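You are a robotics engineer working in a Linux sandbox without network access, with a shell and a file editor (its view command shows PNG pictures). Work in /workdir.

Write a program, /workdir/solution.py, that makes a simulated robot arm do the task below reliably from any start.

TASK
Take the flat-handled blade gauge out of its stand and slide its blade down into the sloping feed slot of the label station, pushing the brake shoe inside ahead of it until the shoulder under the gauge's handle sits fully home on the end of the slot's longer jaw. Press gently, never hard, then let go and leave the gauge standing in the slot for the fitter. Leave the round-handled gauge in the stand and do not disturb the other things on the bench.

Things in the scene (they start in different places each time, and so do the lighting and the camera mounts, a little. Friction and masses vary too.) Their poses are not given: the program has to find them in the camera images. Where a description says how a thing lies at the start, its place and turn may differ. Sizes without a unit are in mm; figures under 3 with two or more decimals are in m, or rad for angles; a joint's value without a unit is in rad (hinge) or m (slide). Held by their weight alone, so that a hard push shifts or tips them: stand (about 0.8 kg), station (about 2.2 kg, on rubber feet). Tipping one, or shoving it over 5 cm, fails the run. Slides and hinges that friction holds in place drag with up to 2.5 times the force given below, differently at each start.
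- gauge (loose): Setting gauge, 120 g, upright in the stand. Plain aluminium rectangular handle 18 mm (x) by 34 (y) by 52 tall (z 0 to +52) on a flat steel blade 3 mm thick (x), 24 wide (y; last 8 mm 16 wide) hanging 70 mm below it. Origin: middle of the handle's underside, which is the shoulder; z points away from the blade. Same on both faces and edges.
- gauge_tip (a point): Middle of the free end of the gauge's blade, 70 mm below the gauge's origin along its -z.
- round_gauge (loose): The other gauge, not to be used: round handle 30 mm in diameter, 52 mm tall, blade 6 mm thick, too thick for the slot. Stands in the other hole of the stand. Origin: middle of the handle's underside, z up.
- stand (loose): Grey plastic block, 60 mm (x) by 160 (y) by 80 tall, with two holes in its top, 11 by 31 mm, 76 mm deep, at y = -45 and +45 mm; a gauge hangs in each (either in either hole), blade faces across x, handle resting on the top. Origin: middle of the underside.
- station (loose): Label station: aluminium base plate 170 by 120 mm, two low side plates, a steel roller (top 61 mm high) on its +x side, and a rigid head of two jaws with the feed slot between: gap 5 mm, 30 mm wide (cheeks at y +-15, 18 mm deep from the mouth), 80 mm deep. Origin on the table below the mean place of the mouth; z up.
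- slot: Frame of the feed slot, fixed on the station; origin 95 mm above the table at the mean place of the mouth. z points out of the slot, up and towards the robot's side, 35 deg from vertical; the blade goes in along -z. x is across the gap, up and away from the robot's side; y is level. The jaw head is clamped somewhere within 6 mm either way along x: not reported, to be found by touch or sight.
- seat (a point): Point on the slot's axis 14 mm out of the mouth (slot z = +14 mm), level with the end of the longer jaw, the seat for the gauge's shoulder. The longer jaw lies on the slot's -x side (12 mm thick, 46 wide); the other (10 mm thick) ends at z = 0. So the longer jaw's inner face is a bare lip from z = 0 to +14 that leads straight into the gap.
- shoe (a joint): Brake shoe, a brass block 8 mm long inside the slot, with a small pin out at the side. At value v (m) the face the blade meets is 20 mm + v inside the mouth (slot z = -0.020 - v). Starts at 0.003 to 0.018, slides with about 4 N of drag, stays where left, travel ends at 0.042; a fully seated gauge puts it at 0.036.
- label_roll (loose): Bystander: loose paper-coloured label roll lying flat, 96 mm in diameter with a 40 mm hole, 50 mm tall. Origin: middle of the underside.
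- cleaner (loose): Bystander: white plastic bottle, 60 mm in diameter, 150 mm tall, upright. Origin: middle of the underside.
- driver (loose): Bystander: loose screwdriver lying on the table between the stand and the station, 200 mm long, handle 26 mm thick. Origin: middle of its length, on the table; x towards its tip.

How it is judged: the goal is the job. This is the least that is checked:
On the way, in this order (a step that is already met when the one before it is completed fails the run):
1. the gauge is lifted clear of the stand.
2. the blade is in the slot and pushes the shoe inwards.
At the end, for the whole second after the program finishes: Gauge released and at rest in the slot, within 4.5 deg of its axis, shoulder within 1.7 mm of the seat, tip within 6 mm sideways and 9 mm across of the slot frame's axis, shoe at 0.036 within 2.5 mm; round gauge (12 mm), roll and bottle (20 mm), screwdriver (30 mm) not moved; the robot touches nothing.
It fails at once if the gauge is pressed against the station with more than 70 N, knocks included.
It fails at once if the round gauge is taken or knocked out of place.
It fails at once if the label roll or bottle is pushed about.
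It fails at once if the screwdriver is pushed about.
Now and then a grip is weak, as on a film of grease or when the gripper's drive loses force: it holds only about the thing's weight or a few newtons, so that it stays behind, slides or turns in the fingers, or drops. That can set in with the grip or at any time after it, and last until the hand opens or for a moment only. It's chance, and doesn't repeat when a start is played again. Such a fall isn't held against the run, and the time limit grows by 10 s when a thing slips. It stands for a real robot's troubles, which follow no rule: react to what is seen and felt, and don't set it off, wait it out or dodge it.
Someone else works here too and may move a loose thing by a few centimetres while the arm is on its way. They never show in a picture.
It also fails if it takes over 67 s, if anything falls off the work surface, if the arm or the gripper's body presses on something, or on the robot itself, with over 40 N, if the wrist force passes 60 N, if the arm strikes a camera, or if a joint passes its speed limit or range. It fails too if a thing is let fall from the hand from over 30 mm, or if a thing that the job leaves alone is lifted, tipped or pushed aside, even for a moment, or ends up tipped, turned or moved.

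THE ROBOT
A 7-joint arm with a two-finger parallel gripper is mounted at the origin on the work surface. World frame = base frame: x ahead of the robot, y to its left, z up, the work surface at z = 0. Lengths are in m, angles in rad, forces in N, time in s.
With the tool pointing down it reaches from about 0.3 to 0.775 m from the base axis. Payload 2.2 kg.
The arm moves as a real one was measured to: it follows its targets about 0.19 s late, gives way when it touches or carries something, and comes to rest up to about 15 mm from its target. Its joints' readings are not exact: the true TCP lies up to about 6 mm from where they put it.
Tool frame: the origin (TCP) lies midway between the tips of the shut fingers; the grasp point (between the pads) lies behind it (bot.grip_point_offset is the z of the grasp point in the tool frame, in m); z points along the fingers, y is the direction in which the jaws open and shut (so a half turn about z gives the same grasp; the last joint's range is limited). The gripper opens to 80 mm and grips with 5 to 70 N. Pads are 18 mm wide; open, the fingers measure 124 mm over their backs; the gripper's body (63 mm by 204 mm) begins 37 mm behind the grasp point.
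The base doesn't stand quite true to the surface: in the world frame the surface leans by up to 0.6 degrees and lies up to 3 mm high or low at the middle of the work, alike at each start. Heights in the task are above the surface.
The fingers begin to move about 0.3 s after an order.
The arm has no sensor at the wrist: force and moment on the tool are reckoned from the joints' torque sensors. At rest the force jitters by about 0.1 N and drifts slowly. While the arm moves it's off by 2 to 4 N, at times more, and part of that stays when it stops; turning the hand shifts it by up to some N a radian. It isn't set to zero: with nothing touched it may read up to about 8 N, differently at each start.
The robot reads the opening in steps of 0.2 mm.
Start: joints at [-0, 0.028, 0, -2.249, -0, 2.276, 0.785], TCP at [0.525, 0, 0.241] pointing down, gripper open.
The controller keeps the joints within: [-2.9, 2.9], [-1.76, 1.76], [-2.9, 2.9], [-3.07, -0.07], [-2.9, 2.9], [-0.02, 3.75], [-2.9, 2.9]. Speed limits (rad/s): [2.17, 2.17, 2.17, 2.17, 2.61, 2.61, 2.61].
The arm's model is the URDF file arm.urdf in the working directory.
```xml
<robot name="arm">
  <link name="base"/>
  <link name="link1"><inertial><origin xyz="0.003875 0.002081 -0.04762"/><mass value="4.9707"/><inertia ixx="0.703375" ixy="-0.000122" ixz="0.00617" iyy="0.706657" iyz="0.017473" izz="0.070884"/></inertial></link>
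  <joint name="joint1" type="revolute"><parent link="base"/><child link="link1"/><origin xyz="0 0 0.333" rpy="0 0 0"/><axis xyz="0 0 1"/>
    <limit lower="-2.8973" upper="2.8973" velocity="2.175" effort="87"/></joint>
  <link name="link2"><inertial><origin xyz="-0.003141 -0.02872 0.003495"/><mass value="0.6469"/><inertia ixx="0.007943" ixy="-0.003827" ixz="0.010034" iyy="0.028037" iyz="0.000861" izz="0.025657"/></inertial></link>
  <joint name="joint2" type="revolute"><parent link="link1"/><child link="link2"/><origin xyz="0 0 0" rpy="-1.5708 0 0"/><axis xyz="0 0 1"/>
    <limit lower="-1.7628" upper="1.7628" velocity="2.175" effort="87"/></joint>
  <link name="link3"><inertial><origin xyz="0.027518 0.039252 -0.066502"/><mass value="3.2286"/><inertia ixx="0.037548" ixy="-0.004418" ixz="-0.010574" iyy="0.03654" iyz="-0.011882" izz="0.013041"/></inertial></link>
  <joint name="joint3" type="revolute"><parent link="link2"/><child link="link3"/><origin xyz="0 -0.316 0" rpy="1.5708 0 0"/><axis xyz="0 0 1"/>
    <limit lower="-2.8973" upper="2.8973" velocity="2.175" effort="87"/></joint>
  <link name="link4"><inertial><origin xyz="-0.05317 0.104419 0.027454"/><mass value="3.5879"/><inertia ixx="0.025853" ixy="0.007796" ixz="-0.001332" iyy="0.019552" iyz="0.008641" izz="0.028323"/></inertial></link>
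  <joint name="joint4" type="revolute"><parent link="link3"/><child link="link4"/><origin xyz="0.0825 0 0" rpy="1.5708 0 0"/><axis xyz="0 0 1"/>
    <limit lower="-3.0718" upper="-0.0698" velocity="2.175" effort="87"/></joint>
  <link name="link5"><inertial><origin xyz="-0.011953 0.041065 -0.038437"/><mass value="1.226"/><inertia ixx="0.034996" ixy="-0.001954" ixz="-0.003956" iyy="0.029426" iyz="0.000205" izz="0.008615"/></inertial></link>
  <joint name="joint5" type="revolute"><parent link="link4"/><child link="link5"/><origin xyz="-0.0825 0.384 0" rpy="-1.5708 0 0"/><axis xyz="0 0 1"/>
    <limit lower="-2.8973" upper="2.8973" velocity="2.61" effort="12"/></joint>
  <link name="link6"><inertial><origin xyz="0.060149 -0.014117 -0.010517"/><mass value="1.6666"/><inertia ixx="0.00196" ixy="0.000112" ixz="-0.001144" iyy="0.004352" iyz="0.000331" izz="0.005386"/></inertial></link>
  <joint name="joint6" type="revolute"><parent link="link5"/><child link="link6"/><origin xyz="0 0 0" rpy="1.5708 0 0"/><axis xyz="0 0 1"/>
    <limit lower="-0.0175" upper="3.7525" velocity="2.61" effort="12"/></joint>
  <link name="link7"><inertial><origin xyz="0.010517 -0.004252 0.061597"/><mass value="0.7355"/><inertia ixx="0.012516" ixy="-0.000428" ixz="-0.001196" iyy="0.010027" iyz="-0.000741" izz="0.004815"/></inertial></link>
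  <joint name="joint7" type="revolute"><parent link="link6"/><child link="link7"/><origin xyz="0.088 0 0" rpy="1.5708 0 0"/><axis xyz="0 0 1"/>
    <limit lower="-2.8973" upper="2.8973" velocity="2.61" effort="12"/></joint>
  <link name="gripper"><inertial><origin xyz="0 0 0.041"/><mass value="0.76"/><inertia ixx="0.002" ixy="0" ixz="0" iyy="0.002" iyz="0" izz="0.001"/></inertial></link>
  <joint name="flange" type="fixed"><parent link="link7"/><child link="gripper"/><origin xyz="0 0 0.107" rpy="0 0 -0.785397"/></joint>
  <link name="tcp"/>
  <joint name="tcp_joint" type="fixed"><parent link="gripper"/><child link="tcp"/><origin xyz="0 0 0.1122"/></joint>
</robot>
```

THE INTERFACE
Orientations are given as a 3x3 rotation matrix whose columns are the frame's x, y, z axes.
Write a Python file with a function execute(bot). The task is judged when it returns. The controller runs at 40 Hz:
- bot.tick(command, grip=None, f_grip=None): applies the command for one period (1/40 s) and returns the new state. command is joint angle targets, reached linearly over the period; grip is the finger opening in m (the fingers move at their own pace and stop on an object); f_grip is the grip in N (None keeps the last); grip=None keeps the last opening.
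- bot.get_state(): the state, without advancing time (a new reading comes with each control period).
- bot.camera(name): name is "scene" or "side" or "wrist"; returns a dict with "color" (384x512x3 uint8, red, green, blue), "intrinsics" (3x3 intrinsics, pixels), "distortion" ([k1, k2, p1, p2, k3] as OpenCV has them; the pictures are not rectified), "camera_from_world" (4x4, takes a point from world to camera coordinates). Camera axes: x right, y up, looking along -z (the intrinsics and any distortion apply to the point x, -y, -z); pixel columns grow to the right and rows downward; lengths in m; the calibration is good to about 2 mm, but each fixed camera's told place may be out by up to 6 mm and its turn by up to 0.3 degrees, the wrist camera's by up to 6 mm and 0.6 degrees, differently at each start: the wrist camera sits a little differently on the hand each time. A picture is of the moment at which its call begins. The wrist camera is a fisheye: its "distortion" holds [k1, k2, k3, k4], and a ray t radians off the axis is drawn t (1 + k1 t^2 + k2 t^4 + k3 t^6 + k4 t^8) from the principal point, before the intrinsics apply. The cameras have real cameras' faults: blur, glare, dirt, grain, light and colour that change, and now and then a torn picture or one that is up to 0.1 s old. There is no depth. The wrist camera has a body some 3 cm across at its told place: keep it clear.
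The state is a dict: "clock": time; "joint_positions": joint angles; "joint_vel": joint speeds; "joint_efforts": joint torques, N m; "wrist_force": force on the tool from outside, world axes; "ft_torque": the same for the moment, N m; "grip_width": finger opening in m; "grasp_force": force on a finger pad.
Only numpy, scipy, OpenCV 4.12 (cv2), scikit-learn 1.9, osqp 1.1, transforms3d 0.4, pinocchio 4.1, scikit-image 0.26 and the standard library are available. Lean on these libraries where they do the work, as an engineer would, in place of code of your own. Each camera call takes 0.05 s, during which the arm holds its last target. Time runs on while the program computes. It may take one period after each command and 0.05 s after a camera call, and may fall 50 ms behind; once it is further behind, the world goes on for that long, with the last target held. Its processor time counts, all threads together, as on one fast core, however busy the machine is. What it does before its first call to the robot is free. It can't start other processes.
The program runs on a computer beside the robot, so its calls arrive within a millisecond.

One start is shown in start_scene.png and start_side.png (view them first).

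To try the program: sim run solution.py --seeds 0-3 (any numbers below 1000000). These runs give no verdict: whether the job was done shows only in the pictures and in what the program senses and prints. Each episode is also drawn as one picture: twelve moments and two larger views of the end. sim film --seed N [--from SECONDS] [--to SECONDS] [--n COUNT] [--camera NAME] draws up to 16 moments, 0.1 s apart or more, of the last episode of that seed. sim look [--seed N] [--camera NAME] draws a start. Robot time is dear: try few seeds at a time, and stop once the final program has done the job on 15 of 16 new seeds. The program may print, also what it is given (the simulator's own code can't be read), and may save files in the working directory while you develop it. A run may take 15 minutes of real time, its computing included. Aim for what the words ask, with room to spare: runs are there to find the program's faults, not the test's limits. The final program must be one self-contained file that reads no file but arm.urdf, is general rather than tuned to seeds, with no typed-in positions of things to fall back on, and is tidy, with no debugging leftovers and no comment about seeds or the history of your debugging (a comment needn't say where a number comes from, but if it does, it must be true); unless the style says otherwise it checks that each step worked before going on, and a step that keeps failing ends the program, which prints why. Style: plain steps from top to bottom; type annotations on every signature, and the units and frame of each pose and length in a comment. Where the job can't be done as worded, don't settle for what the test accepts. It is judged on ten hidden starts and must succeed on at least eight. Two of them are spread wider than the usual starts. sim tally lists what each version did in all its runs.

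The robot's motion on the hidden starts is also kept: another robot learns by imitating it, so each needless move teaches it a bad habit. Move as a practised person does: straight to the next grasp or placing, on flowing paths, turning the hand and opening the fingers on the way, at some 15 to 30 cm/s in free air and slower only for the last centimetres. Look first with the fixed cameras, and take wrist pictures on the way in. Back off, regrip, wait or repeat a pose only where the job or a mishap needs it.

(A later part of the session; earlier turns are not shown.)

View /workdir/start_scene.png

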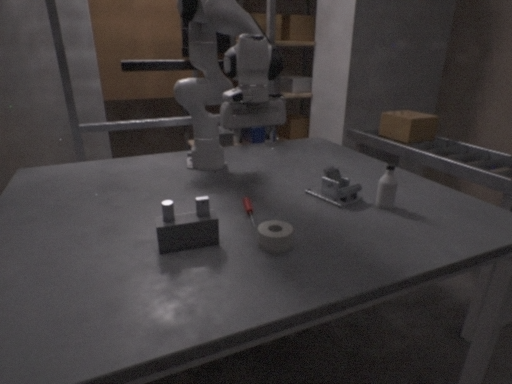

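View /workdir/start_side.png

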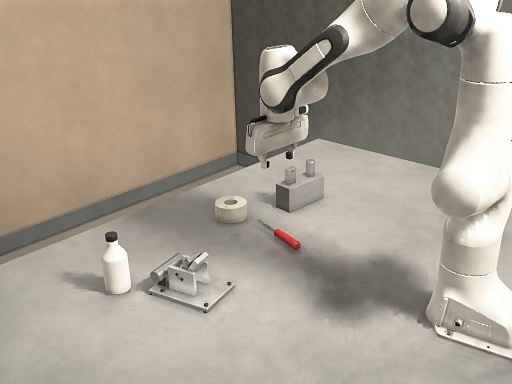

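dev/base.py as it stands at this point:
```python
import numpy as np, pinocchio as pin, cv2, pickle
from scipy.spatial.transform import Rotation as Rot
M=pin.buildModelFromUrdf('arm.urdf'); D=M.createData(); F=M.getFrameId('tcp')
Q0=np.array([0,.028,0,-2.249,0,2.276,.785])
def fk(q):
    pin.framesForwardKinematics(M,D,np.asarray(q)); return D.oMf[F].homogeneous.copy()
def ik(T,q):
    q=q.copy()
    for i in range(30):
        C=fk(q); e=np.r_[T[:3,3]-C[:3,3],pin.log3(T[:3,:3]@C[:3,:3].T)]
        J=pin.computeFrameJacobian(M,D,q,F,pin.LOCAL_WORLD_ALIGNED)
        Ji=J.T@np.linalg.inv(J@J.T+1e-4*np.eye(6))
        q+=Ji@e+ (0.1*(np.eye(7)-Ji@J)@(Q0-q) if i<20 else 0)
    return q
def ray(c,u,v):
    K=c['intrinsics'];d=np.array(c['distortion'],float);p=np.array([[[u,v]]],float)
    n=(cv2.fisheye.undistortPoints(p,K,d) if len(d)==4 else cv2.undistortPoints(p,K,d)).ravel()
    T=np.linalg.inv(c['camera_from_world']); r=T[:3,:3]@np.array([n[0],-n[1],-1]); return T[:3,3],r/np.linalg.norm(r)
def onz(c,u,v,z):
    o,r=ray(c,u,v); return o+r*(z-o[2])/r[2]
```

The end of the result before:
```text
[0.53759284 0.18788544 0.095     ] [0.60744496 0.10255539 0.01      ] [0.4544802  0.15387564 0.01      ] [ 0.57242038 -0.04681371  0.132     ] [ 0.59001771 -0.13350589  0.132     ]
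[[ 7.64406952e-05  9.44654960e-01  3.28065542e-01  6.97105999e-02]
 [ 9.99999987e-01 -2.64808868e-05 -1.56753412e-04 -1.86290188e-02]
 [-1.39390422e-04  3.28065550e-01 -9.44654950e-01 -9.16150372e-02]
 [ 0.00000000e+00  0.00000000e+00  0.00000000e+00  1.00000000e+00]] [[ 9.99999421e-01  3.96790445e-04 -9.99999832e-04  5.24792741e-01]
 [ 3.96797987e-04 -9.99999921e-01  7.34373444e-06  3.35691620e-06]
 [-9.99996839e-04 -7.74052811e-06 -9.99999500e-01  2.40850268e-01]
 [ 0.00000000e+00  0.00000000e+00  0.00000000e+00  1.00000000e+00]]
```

```bash
cd /workdir; cat > dev/explore.py <<'E'
import sys; sys.path.insert(0,'dev')
from base import *
def execute(bot):
    log=[];pics=[];st={'q':Q0.copy()}
    def tick(q,g=None):
        s=bot.tick(q,g); st['q']=q; log.append((q.copy(),s)); return s
    def pose(p,yaw,pitch=0,roll=0):
        T=np.eye(4);T[:3,3]=p;T[:3,:3]=Rot.from_euler('ZYX',[yaw,-pitch,roll],degrees=True).as_matrix()@np.diag([1,-1,-1]);return T
    def go(T,dur,g=None,hold=.7):
        q0=st['q'];q1=ik(T,q0);n=int(dur*40)
        for i in range(1,n+1):
            u=i/n;tick(q0+(q1-q0)*(10*u**3-15*u**4+6*u**5),g)
        for i in range(int(hold*40)):tick(q1,g)
    def snap():
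        pics.append((bot.get_state(),bot.camera('wrist')))
    S=np.array([.53,.185,0]);Rz=Rot.from_euler('z',-18,degrees=True).as_matrix()
    snap()
    for g in (.05,.034,.0):
        go(fk(Q0),.1,g,1.);snap()
    go(pose([.58,-.045,.22],11),1.2,.08);snap()
    go(pose([.58,-.045,.16],11),1.);snap()
    go(pose([.52,-.09,.19],11,20),1.);snap()
    go(pose(S+Rz@[0,0,.2],-18),1.6);snap()
    go(pose(S+Rz@[0.02,0,.16],-18,-10),1.);snap()
    go(pose(S+Rz@[0,.05,.16],-18+80,-25),1.8);snap()
    go(pose(S+Rz@[0,-.05,.16],-18-70,-25),2.5);snap()
    go(pose(S+Rz@[-.09,0,.21],-18,35),2.);snap()
    go(pose(S+Rz@[-.1,0,.16],-18,50),1.2);snap()
    go(pose(S+Rz@[-.06,0,.18],-18,35),1.);snap()
    T=pose(S+Rz@[-.06,0,.18],-18,35)
    for d in ([0,0,.03],[0,0,-.03],[.01,0,0],[-.01,0,0],[0,.01,0],[0,-.01,0]):
        for i in range(40):
            T[:3,3]+=T[:3,:3]@np.array(d)/40; tick(ik(T,st['q']))
        for i in range(15): tick(st['q'])
    pickle.dump((log,pics),open('data/explore.pkl','wb'))
E
sim run dev/explore.py --seeds 0; python3 - <<'E'
import pickle,cv2,numpy as np
log,pics=pickle.load(open('data/explore.pkl','rb'))
ims=[p[1]['color'][...,::-1] for p in pics]; ims+=[ims[0]*0]*(16-len(ims))
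cv2.imwrite('pics/m.png',np.vstack([np.hstack(ims[i:i+4]) for i in range(0,16,4)]))
E
```

View /workdir/pics/m.png

```text
seed 0: ran (34.85 s)
  peaks (forces smoothed over 0.04 s; joint_speed as a share of its limit): {'wrist_N': 1.29, 'joint_speed': 0.63}
seed 0 drawn, picture: /workdir/pics/film_17_0.png
1 run
```

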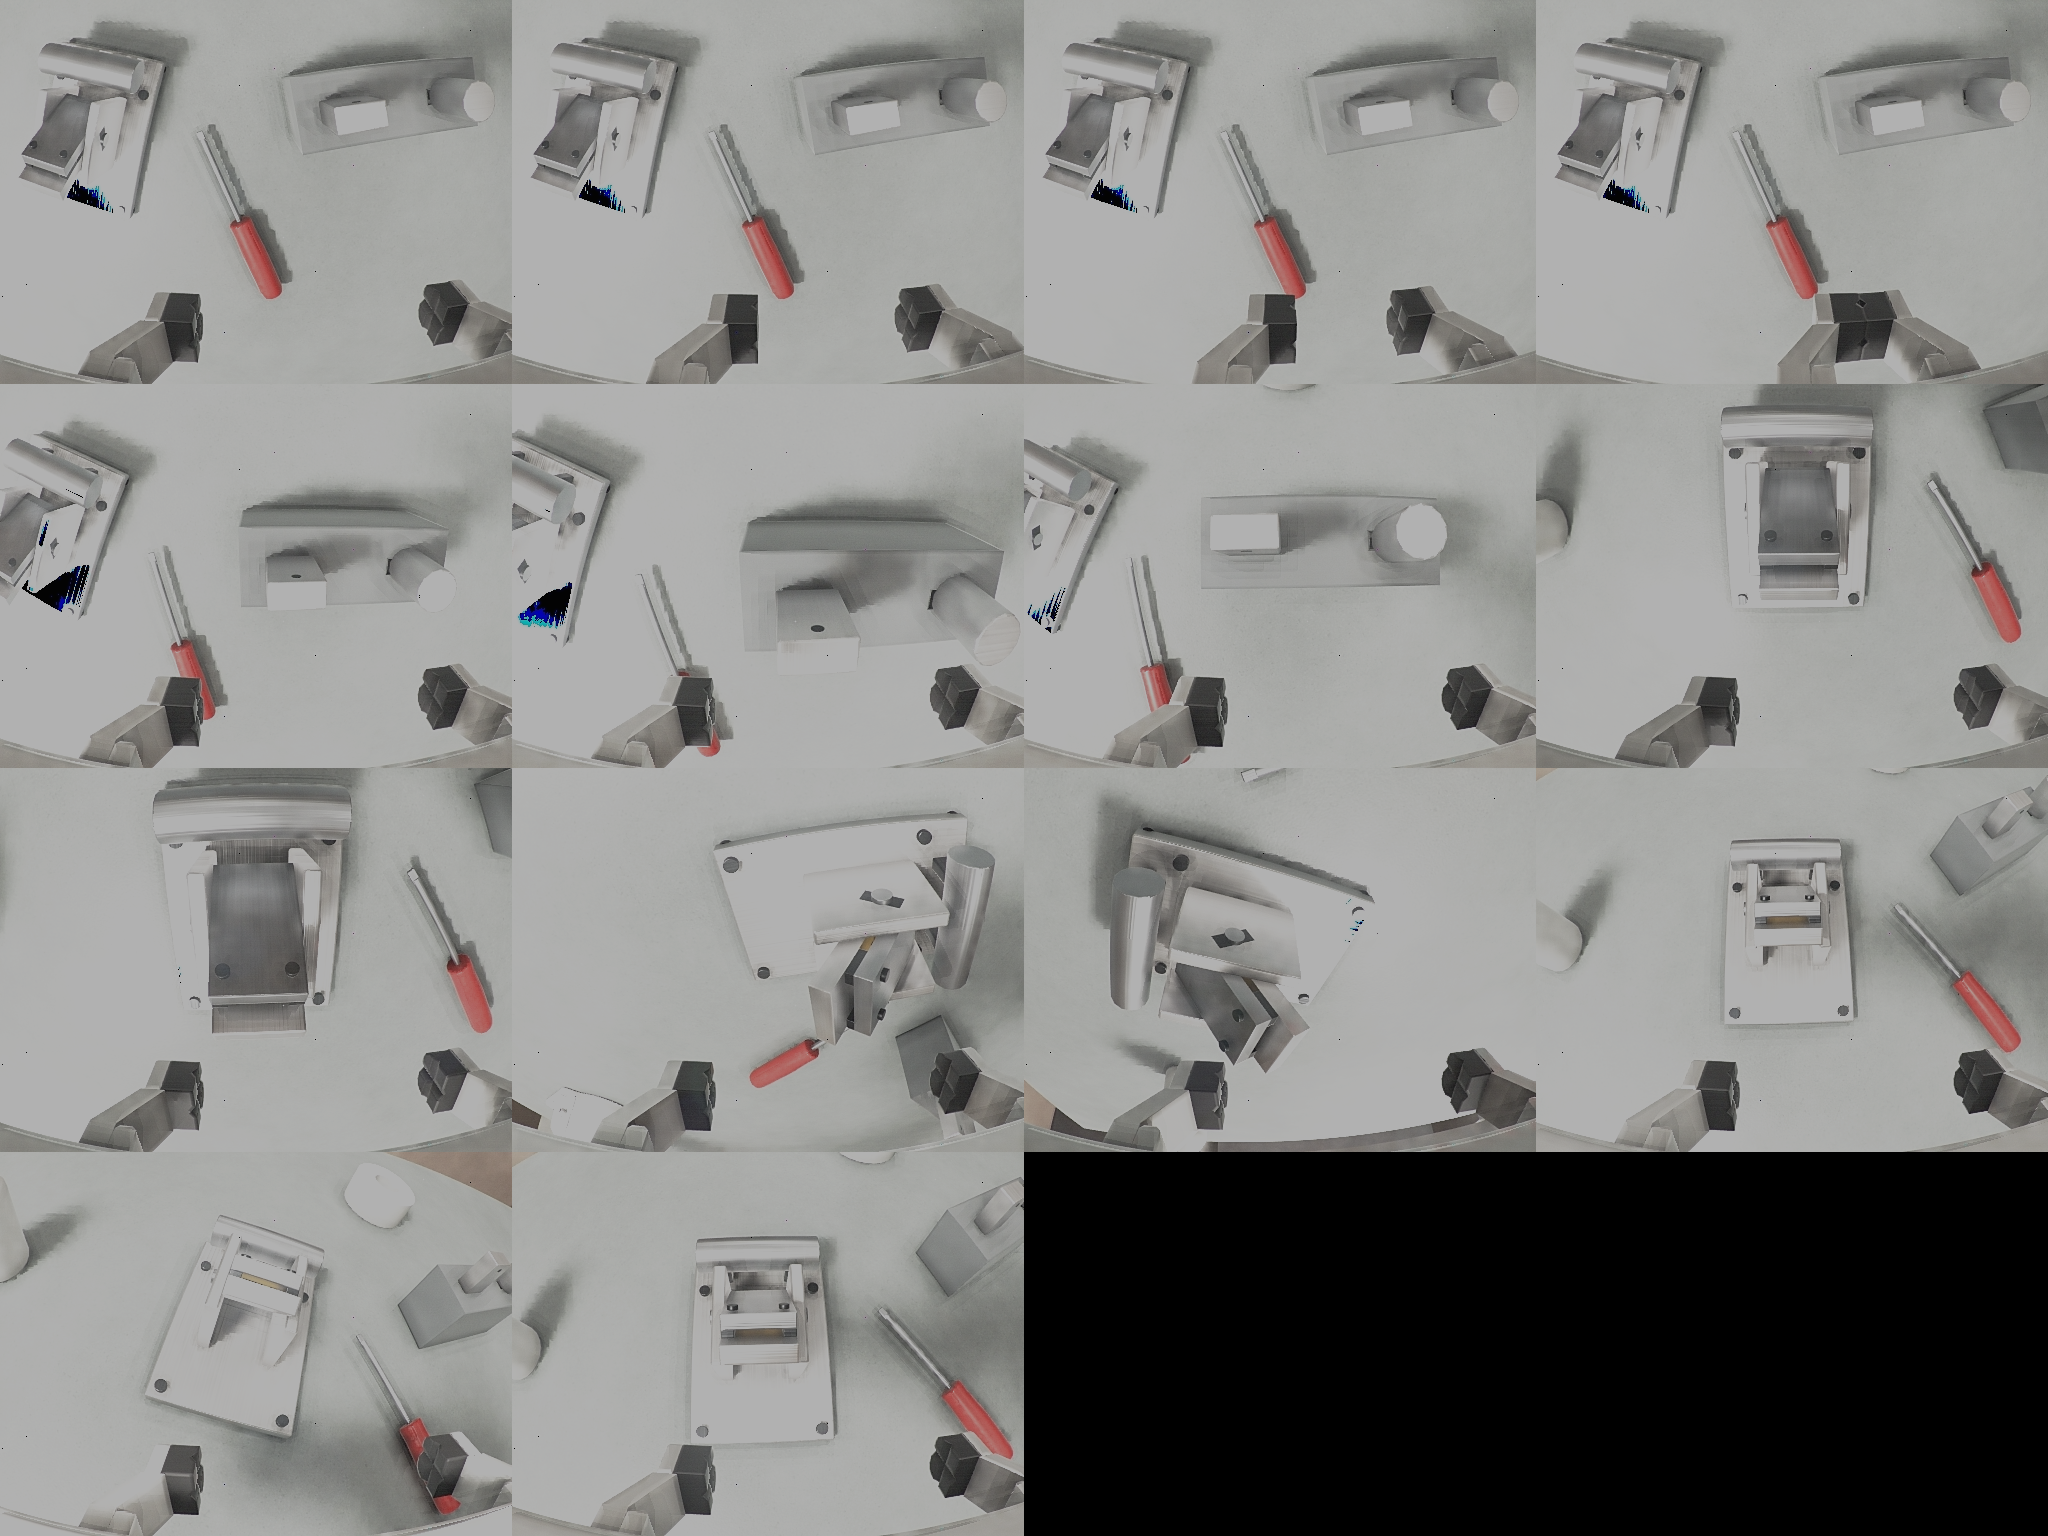

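```bash
cd /workdir; cat > dev/plot.py <<'E'
import numpy as np, cv2
def plot(panels,fn,W=1600,H=220):
    out=[]
    cols=[(0,0,255),(0,160,0),(255,0,0),(0,160,200),(200,0,200),(160,160,0),(0,0,0)]
    for name,t,Y in panels:
        Y=np.asarray(Y).reshape(len(t),-1);t=np.asarray(t);im=np.full((H,W,3),255,'u1');lo,hi=np.nanmin(Y),np.nanmax(Y)+1e-9
        X=lambda v:((v-t[0])/(t[-1]-t[0])*(W-70)+60);Yy=lambda v:H-12-(v-lo)/(hi-lo)*(H-24)
        for v in np.linspace(lo,hi,5):cv2.line(im,(60,int(Yy(v))),(W,int(Yy(v))),(225,)*3);cv2.putText(im,f'{v:.3g}',(0,int(Yy(v))+4),0,.4,(0,0,0))
        if lo<0<hi: cv2.line(im,(60,int(Yy(0))),(W,int(Yy(0))),(150,)*3)
        for v in np.arange(np.ceil(t[0]),t[-1]):cv2.line(im,(int(X(v)),0),(int(X(v)),H),(225,)*3);cv2.putText(im,f'{v:.0f}',(int(X(v)),H-2),0,.35,(0,0,0))
        for k in range(Y.shape[1]):cv2.polylines(im,[np.c_[X(t),Yy(Y[:,k])].astype(np.int32)],False,cols[k%7],1,cv2.LINE_AA)
        cv2.putText(im,name,(70,14),0,.5,(0,0,0));out.append(im)
    cv2.imwrite(fn,np.vstack(out))
E
python3 - <<'E'
import sys;sys.path.insert(0,'dev')
from base import *;from plot import plot
log,pics=pickle.load(open('data/explore.pkl','rb'))
t=np.array([s['clock'] for q,s in log]);qc=np.array([q for q,s in log]);q=np.array([s['joint_positions'] for q,s in log])
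pc=np.array([fk(a)[:3,3] for a in qc]);p=np.array([fk(a)[:3,3] for a in q]);f=np.array([s['wrist_force'] for q,s in log])
k=7;m=t>25.5
plot([('q err mrad lag7',t[k:],1e3*np.clip(q[k:]-qc[:-k],-.03,.03)),('p err',t[k:],1e3*(p[k:]-pc[:-k])),('f',t,f),('fine',t[m],1e3*np.c_[p[m]-p[m][0],pc[m]-pc[m][0]]),('qerr fine',t[m],1e3*(q-qc)[m]),('grip',t[:200],[s['grip_width'] for q,s in log[:200]])],'pics/p.png',H=260)
def Z(i,x0,y0,w=256,h=256,s=4):
    im=pics[i][1]['color'][y0:y0+h,x0:x0+w,::-1];im=np.clip((im.astype(float)-40)*1.7,0,255).astype('u1')
    im=cv2.resize(im,None,fx=s,fy=s,interpolation=cv2.INTER_CUBIC)
    for x in range((x0//20+1)*20,x0+w,20):cv2.putText(im,str(x),(int((x-x0+.5)*s),12),0,.4,(0,0,255));cv2.line(im,(int((x-x0+.5)*s),0),(int((x-x0+.5)*s),20),(0,0,255))
    for y in range((y0//20+1)*20,y0+h,20):cv2.putText(im,str(y),(0,int((y-y0+.5)*s)),0,.4,(0,0,255));cv2.line(im,(0,int((y-y0+.5)*s)),(30,int((y-y0+.5)*s)),(0,0,255))
    return im
cv2.imwrite('pics/z.png',np.vstack([np.hstack([Z(9,195,35,300,280,3),Z(10,70,45,300,280,3)]),np.hstack([Z(8,100,0,300,280,3),Z(13,100,50,300,280,3)])]))
E
```

View /workdir/pics/p.png

View /workdir/pics/z.png

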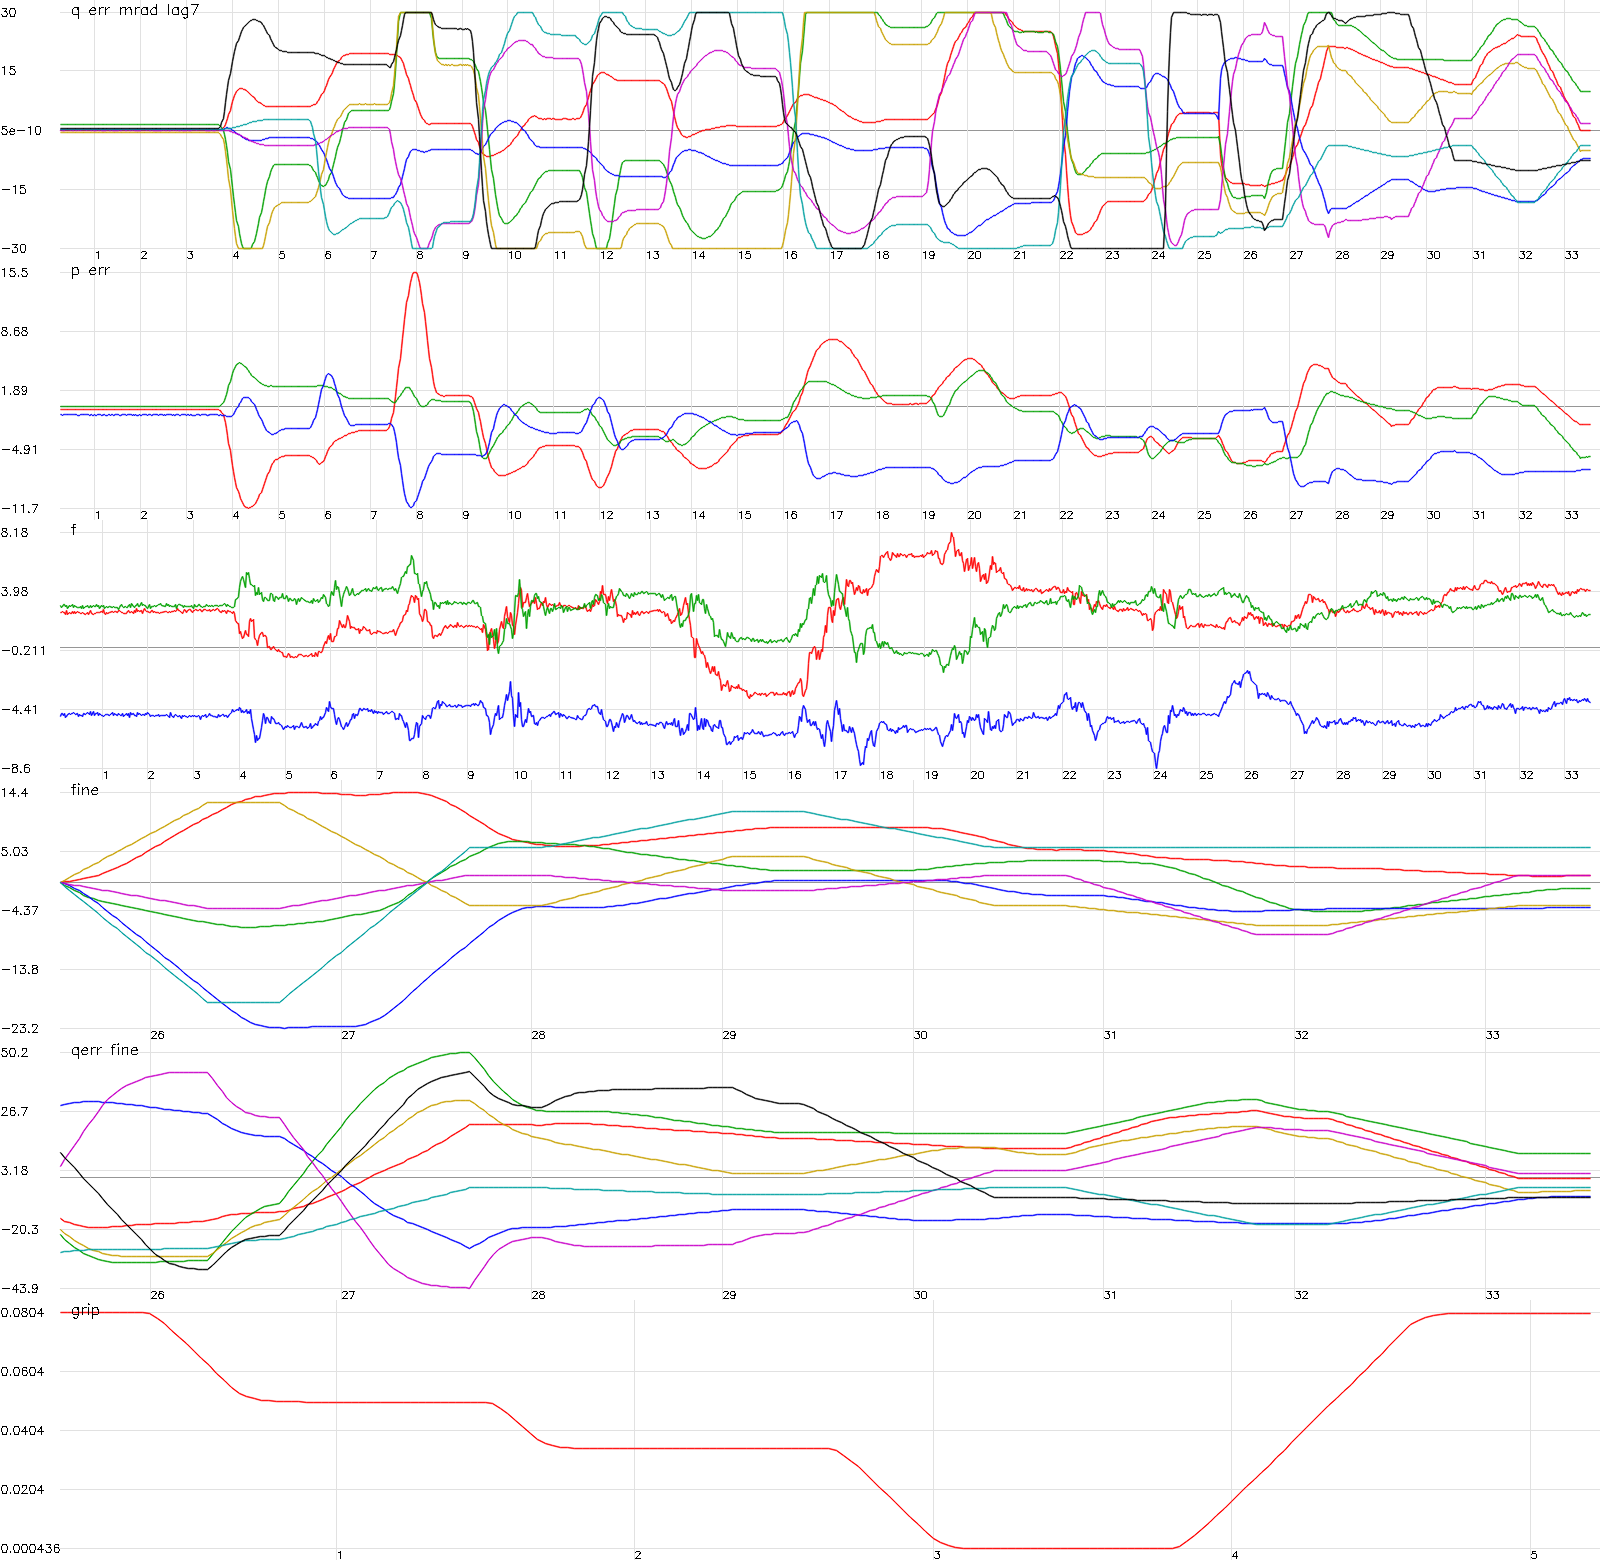

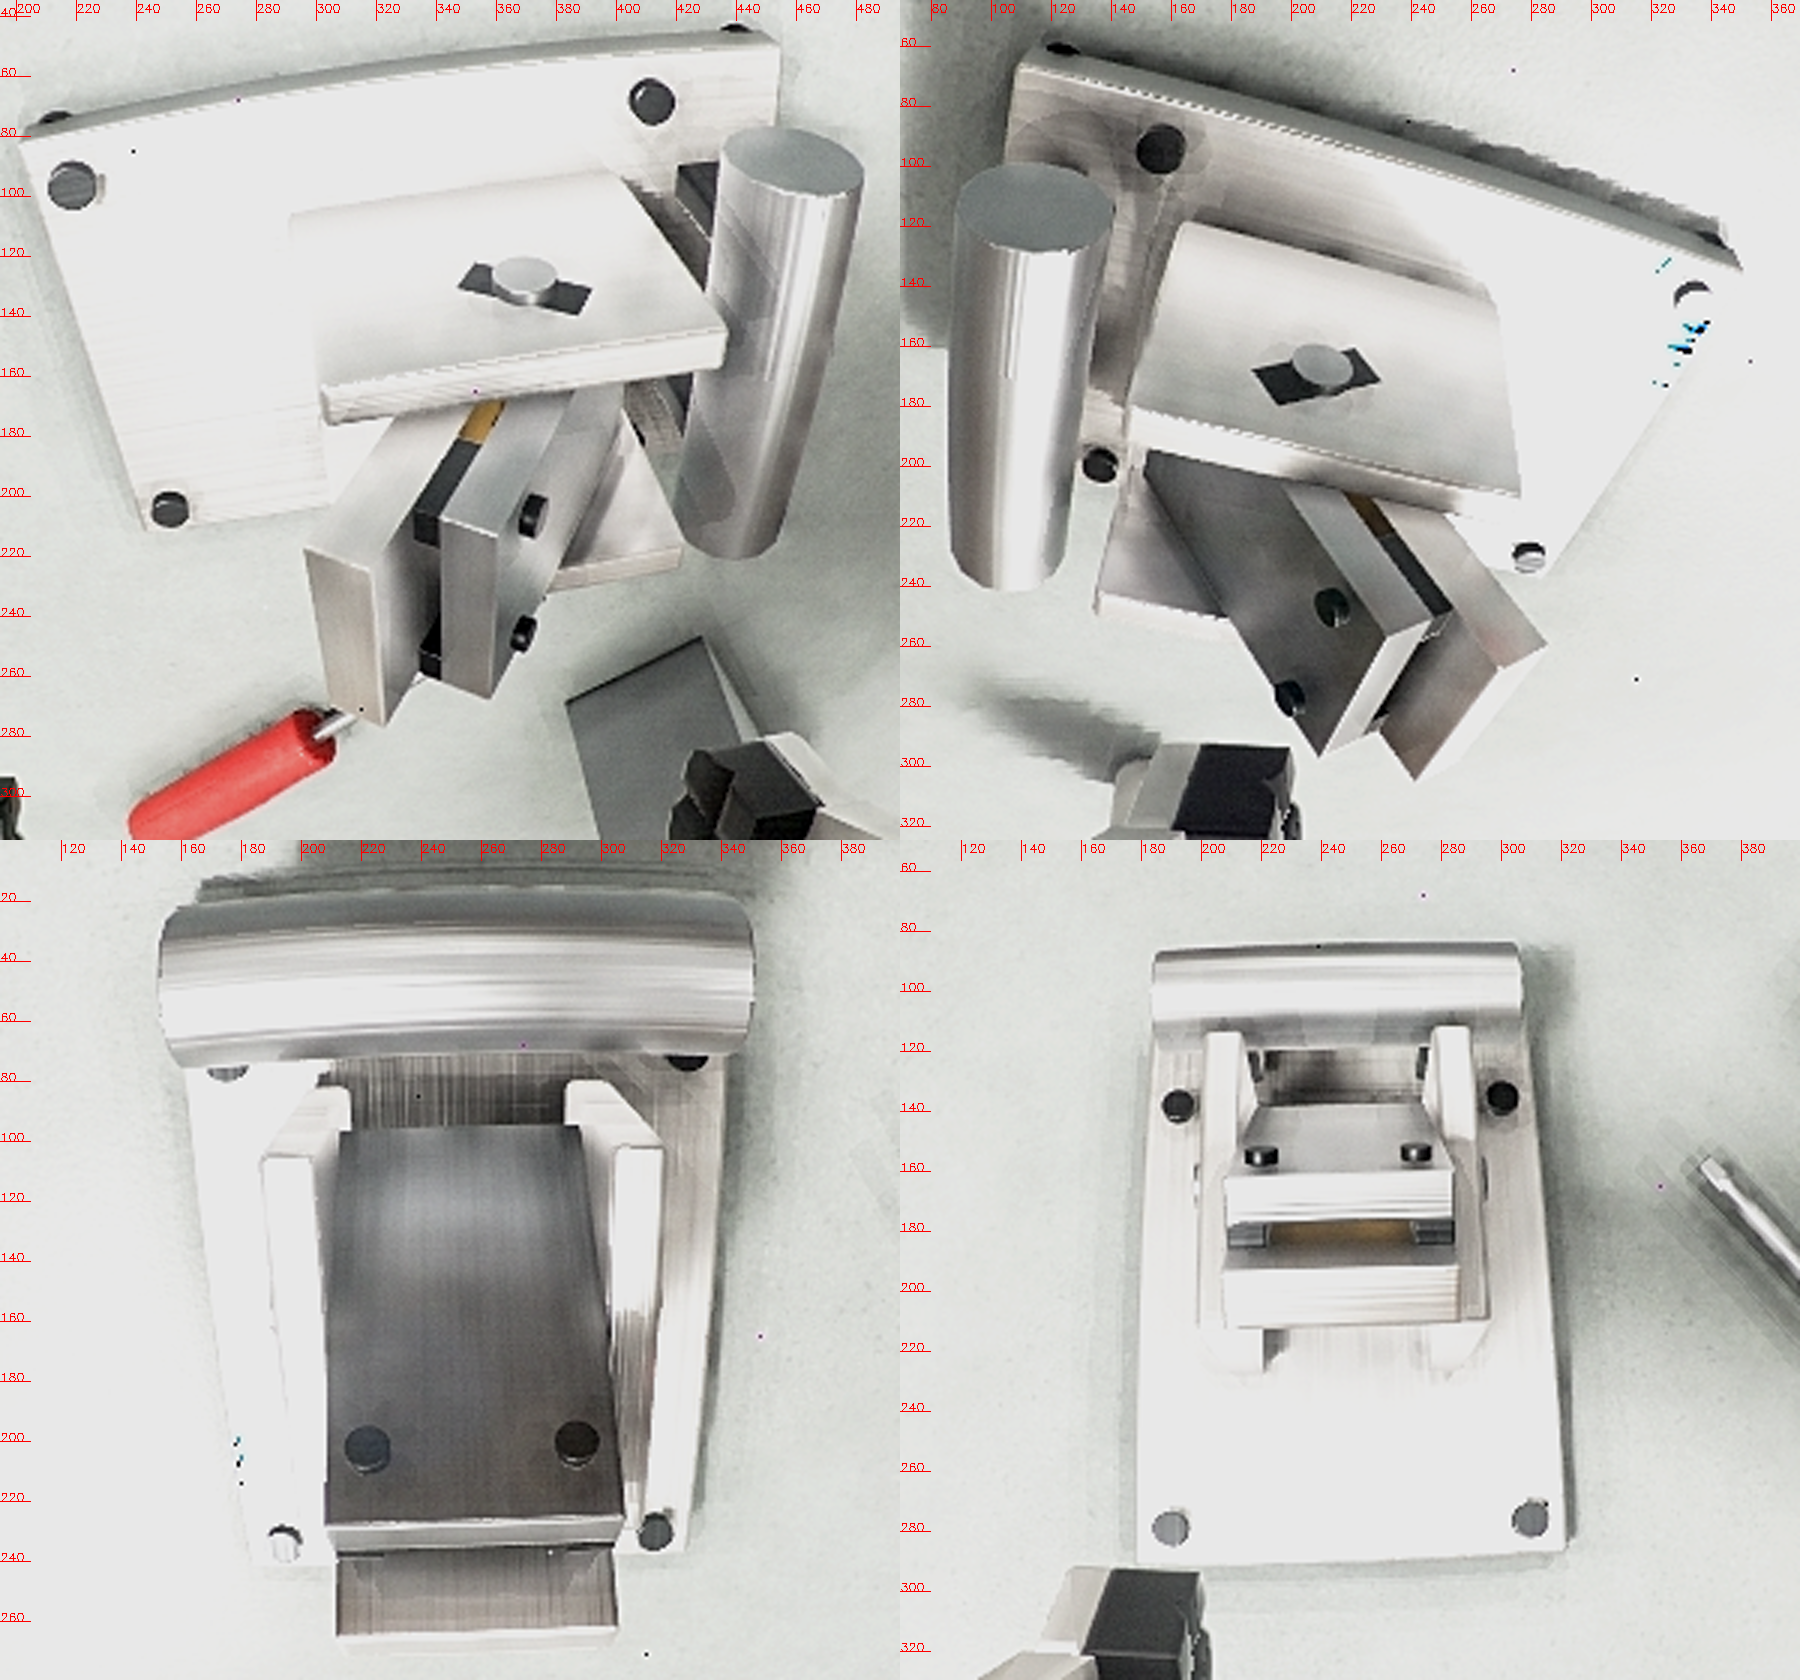

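```bash
cd /workdir; cat > dev/geo.py <<'E'
import sys;sys.path.insert(0,'dev')
from base import *
from scipy.optimize import least_squares
np.set_printoptions(precision=1,suppress=True)
log,pics=pickle.load(open('data/explore.pkl','rb'))
off={9:(195,35,0,0),10:(70,45,900,0),8:(100,0,0,840),13:(100,50,900,840)}
obs={ # name: [(side,view,X,Y)]
'boltm':[(1,9,72,186),(1,13,1170,1528),(-1,9,170,509),(-1,10,1692,297),(-1,8,656,1532),(-1,13,1530,1518)],
'boltp':[(1,9,652,102),(1,10,1100,466),(1,13,1178,1106),(-1,10,1160,150),(-1,13,1502,1098)],
'platem':[(1,9,20,142),(1,13,1135,1565),(-1,10,1742,270),(-1,13,1566,1551),(-1,9,143,530)],
'platep':[(1,9,778,42),(-1,10,1015,68)],
'platep_bot':[(1,9,762,29),(-1,10,1027,42)],
'Lin':[(1,9,371,568),(1,10,1415,779),(1,8,336,1636),(1,13,1226,1269),(-1,9,385,725),(-1,10,1499,668),(-1,8,618,1629),(-1,13,1457,1265)],
'Lout':[(1,9,304,549),(1,13,1225,1328),(-1,10,1546,644),(-1,13,1461,1326)],
'Sout':[(1,9,497,537),(1,10,1321,756),(1,8,325,1524),(1,13,1226,1176),(-1,9,490,699),(-1,10,1389,637),(-1,8,623,1516),(-1,13,1453,1170)],
'jbolt':[(1,9,536,515),(1,10,1288,698),(1,8,367,1447),(1,13,1261,1153),(-1,9,526,634),(-1,10,1331,606),(-1,8,577,1440),(-1,13,1416,1150)],
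'sidem':[(1,9,320,388),(-1,10,1521,494),(-1,13,1489,1318)],
'sidep':[(1,9,727,325),(1,8,261,1157),(1,13,1207,1032),(-1,10,1127,406),(-1,8,662,1146),(-1,13,1470,1025)],
'sidep_in':[(1,8,314,1157),(1,13,1241,1032),(1,9,722,366),(-1,8,614,1147),(-1,13,1433,1026)],
'sidep_bot':[(1,9,615,170),(-1,10,1180,222)],
'roll':[(1,9,792,162),(-1,10,1035,207)],
'Sback':[(1,8,340,1131),(-1,8,580,1126),(1,13,1257,1106),(-1,13,1425,1103)],
'knob':[(1,9,525,275),(-1,10,1323,365)],
'post':[(1,9,678,166)],
}
del obs['post']
def proj(c,Pw):
    X=(c['camera_from_world']@np.r_[Pw,1])[:3]*[1,-1,-1];return cv2.fisheye.projectPoints(X.reshape(1,1,3),np.zeros(3),np.zeros(3),c['intrinsics'],np.array(c['distortion'],float))[0].ravel()
names=list(obs);views=list(off)
s,c_=np.sin(np.radians(35)),np.cos(np.radians(35))
slot=lambda x,z:np.array([x*c_-z*s,95+x*s+z*c_])
def res(p):
    P=p[:3*len(names)].reshape(-1,3);V=p[3*len(names):-1].reshape(-1,6);h=p[-1];r=[]
    for i,n in enumerate(names):
        for sd,v,X,Y in obs[n]:
            x0,y0,ox,oy=off[v];uv=np.array([x0+(X-ox+.5)/3-.5,y0+(Y-oy+.5)/3-.5]);w=V[views.index(v)]
            Pw=Rot.from_euler('z',-18,degrees=True).apply(Rot.from_rotvec(w[3:]*1e-2).apply(P[i]*[1,sd,1]*1e-3)+w[:3]*1e-3)+[.53,.185,0]
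            r+=list(proj(pics[v][1],Pw)-uv)
    g=lambda n:P[names.index(n)]
    r+=list(5*(g('Lin')[[0,2]]-slot(h-2.5,14)))+list(5*(g('Sout')[[0,2]]-slot(h+12.5,0)))+[5*(g('Lin')[1]-23),g('platem')[1]-60,3*(g('platem')[2]-g('platep')[2]),g('platep')[0]-g('platem')[0]-170,3*(g('sidem')[2]-g('sidep')[2]),h*.05]
    r+=list(((V-V.mean(0))*.2).ravel())+list(V.mean(0)*.01)
    return np.array(r)
p=np.r_[np.tile([0,30,40.],len(names)),np.zeros(24),0]
o=least_squares(res,p,loss='soft_l1');p=o.x;print(np.abs(o.fun).mean(),p[-1]);print(p[3*len(names):-1].reshape(-1,6))
for i,n in enumerate(names):
    x,y,z=p[3*i:3*i+3];print(n,p[3*i:3*i+3],'slot',np.array([x*c_+(z-95)*s-p[-1],-x*s+(z-95)*c_]))
E
python3 dev/geo.py
cat > dev/ident.py <<'E'
import sys;sys.path.insert(0,'dev')
from base import *
from scipy.signal import savgol_filter as sg
np.set_printoptions(precision=2,suppress=True,linewidth=150)
log,pics=pickle.load(open('data/explore.pkl','rb'))
t=np.array([s['clock'] for q,s in log]);qc=np.array([q for q,s in log]);q=np.array([s['joint_positions'] for q,s in log]);v=np.array([s['joint_vel'] for q,s in log]);tau=np.array([s['joint_efforts'] for q,s in log])
print('noise',q[20:140].std(0)*1e3,v[20:140].std(0)*1e3,tau[20:140].std(0))
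a=sg(v,7,2,deriv=1,delta=.025,axis=0)
dyn=np.array([pin.rnea(M,D,q[i],v[i],a[i])-pin.rnea(M,M.createData(),q[i],0*v[i],0*a[i]) for i in range(len(q))])
Js=np.array([pin.computeFrameJacobian(M,D,x,F,pin.LOCAL_WORLD_ALIGNED) for x in q])
for off in (0,.1122,):
 for dl in (0,.5,1,1.5,2,3):
  qd=np.array([np.interp(t-dl*.025,t,qc[:,j]) for j in range(7)]).T
  A=[];b=[]
  for i in range(150,len(q)):
    J=Js[i].copy();z=fk(q[i])[:3,2];J[:3]+=np.cross(J[3:].T,-off*z).T;e=qd[i]-q[i]
    for j in range(7):
        if abs(v[i,j])<.03: continue
        r=np.zeros(4+7*5);r[0]=J[:3,j]@J[:3]@e;r[1]=J[3:,j]@J[3:]@e;r[2]=-J[:3,j]@J[:3]@v[i];r[3]=-J[3:,j]@J[3:]@v[i]
        r[4+j]=e[j];r[11+j]=-v[i,j];r[18+j]=-np.sign(v[i,j]);r[25+j]=1;r[32+j]=-a[i,j];A.append(r);b.append(dyn[i,j])
  A=np.array(A);b=np.array(b)
  fix=np.array([1]+list(range(4,11)));val=np.array([15,40,30,50,25,35,25,10.]);fr=[i for i in range(39) if i not in fix]
  x=np.zeros(39);x[fix]=val;x[fr]=np.linalg.lstsq(A[:,fr],b-A[:,fix]@val,rcond=None)[0]
  print(off,dl,np.std(A@x-b),x[:4]);
  if dl==1:print(x[4:].reshape(5,7))
E
python3 dev/ident.py
```

```text
0.28113092450146654 1.1395682739672188
[[14.  11.1  8.   0.2  0.1  0.7]
 [ 5.5 20.2  5.8  0.2 -3.3  1. ]
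 [ 4.5 13.1  4.9  0.5 -0.4  1.4]
 [ 5.3 16.6  2.4 -0.5 -0.8  1.5]]
boltm [-55.9  49.6  13.1] slot [-93.9 -35. ]
boltp [69.7 49.5 13.8] slot [   9.4 -106.5]
platem [-65.7  60.    9.4] slot [-104.   -32.4]
platep [104.3  59.3   9.4] slot [  35.2 -129.9]
platep_bot [105.9  59.3  -2. ] slot [  29.9 -140.2]
Lin [ -9.1  22.9 105.6] slot [-2.5 13.9]
Lout [-19.   22.9  99.1] slot [-14.4  14.3]
Sout [ 11.2  22.9 102.9] slot [12.5  0.1]
jbolt [19.8 16.5 94.1] slot [ 14.5 -12.1]
sidem [-12.4  32.3  72.4] slot [-24.3 -11.4]
sidep [61.8 32.6 72.4] slot [ 36.5 -54. ]
sidep_in [61.5 24.  72.9] slot [ 36.6 -53.4]
sidep_bot [61.8 32.8 12.9] slot [   2.4 -102.7]
roll [88.2 49.2 44.4] slot [ 42.1 -92. ]
Sback [57.7 23.4 36.8] slot [ 12.7 -80.8]
knob [28.1 36.6 54.4] slot [ -1.4 -49.4]
noise [0.01 0.01 0.01 0.01 0.01 0.   0.01] [2.26 1.92 1.98 1.94 2.15 2.14 1.98] [0.02 0.02 0.02 0.02 0.01 0.01 0.01]
0 0 0.638060794445274 [189.37  15.    24.     2.62]
0 0.5 0.621194153798588 [205.38  15.    24.61   2.44]
0 1 0.6060125426402454 [223.28  15.    25.16   2.27]
[[40.   30.   50.   25.   35.   25.   10.  ]
 [ 6.39  6.54  8.32  5.88  5.54  3.29  1.75]
 [ 0.54  0.86  0.85  0.59  0.64  0.9   0.44]
 [ 0.14  1.06 -0.15 -0.76 -0.3  -0.24 -0.01]
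 [ 0.87  0.26  0.22  0.44  0.53  0.18  0.02]]
0 1.5 0.5925258464058488 [240.54  15.    25.15   2.09]
0 2 0.5807361583125152 [258.82  15.    24.88   1.92]
0 3 0.5615216862117406 [290.05  15.    22.41   1.56]
0.1122 0 0.6199360229765131 [259.03  15.    35.96   2.76]
0.1122 0.5 0.5996380396778802 [290.83  15.    38.37   2.58]
0.1122 1 0.5805736537592596 [328.86  15.    41.03   2.4 ]
[[40.   30.   50.   25.   35.   25.   10.  ]
 [ 6.38  6.8   8.85  6.3   5.43  3.43  1.61]
 [ 0.7   1.1   1.    0.69  0.63  0.84  0.47]
 [ 0.16  1.23 -0.15 -0.83 -0.28 -0.23 -0.03]
 [ 1.26  0.66  0.68  0.42  0.56  0.18  0.02]]
0.1122 1.5 0.5634586928388683 [367.62  15.    42.87   2.22]
0.1122 2 0.5477556068302036 [412.43  15.    44.63   2.04]
0.1122 3 0.5222573950700065 [499.14  15.    44.65   1.67]
```

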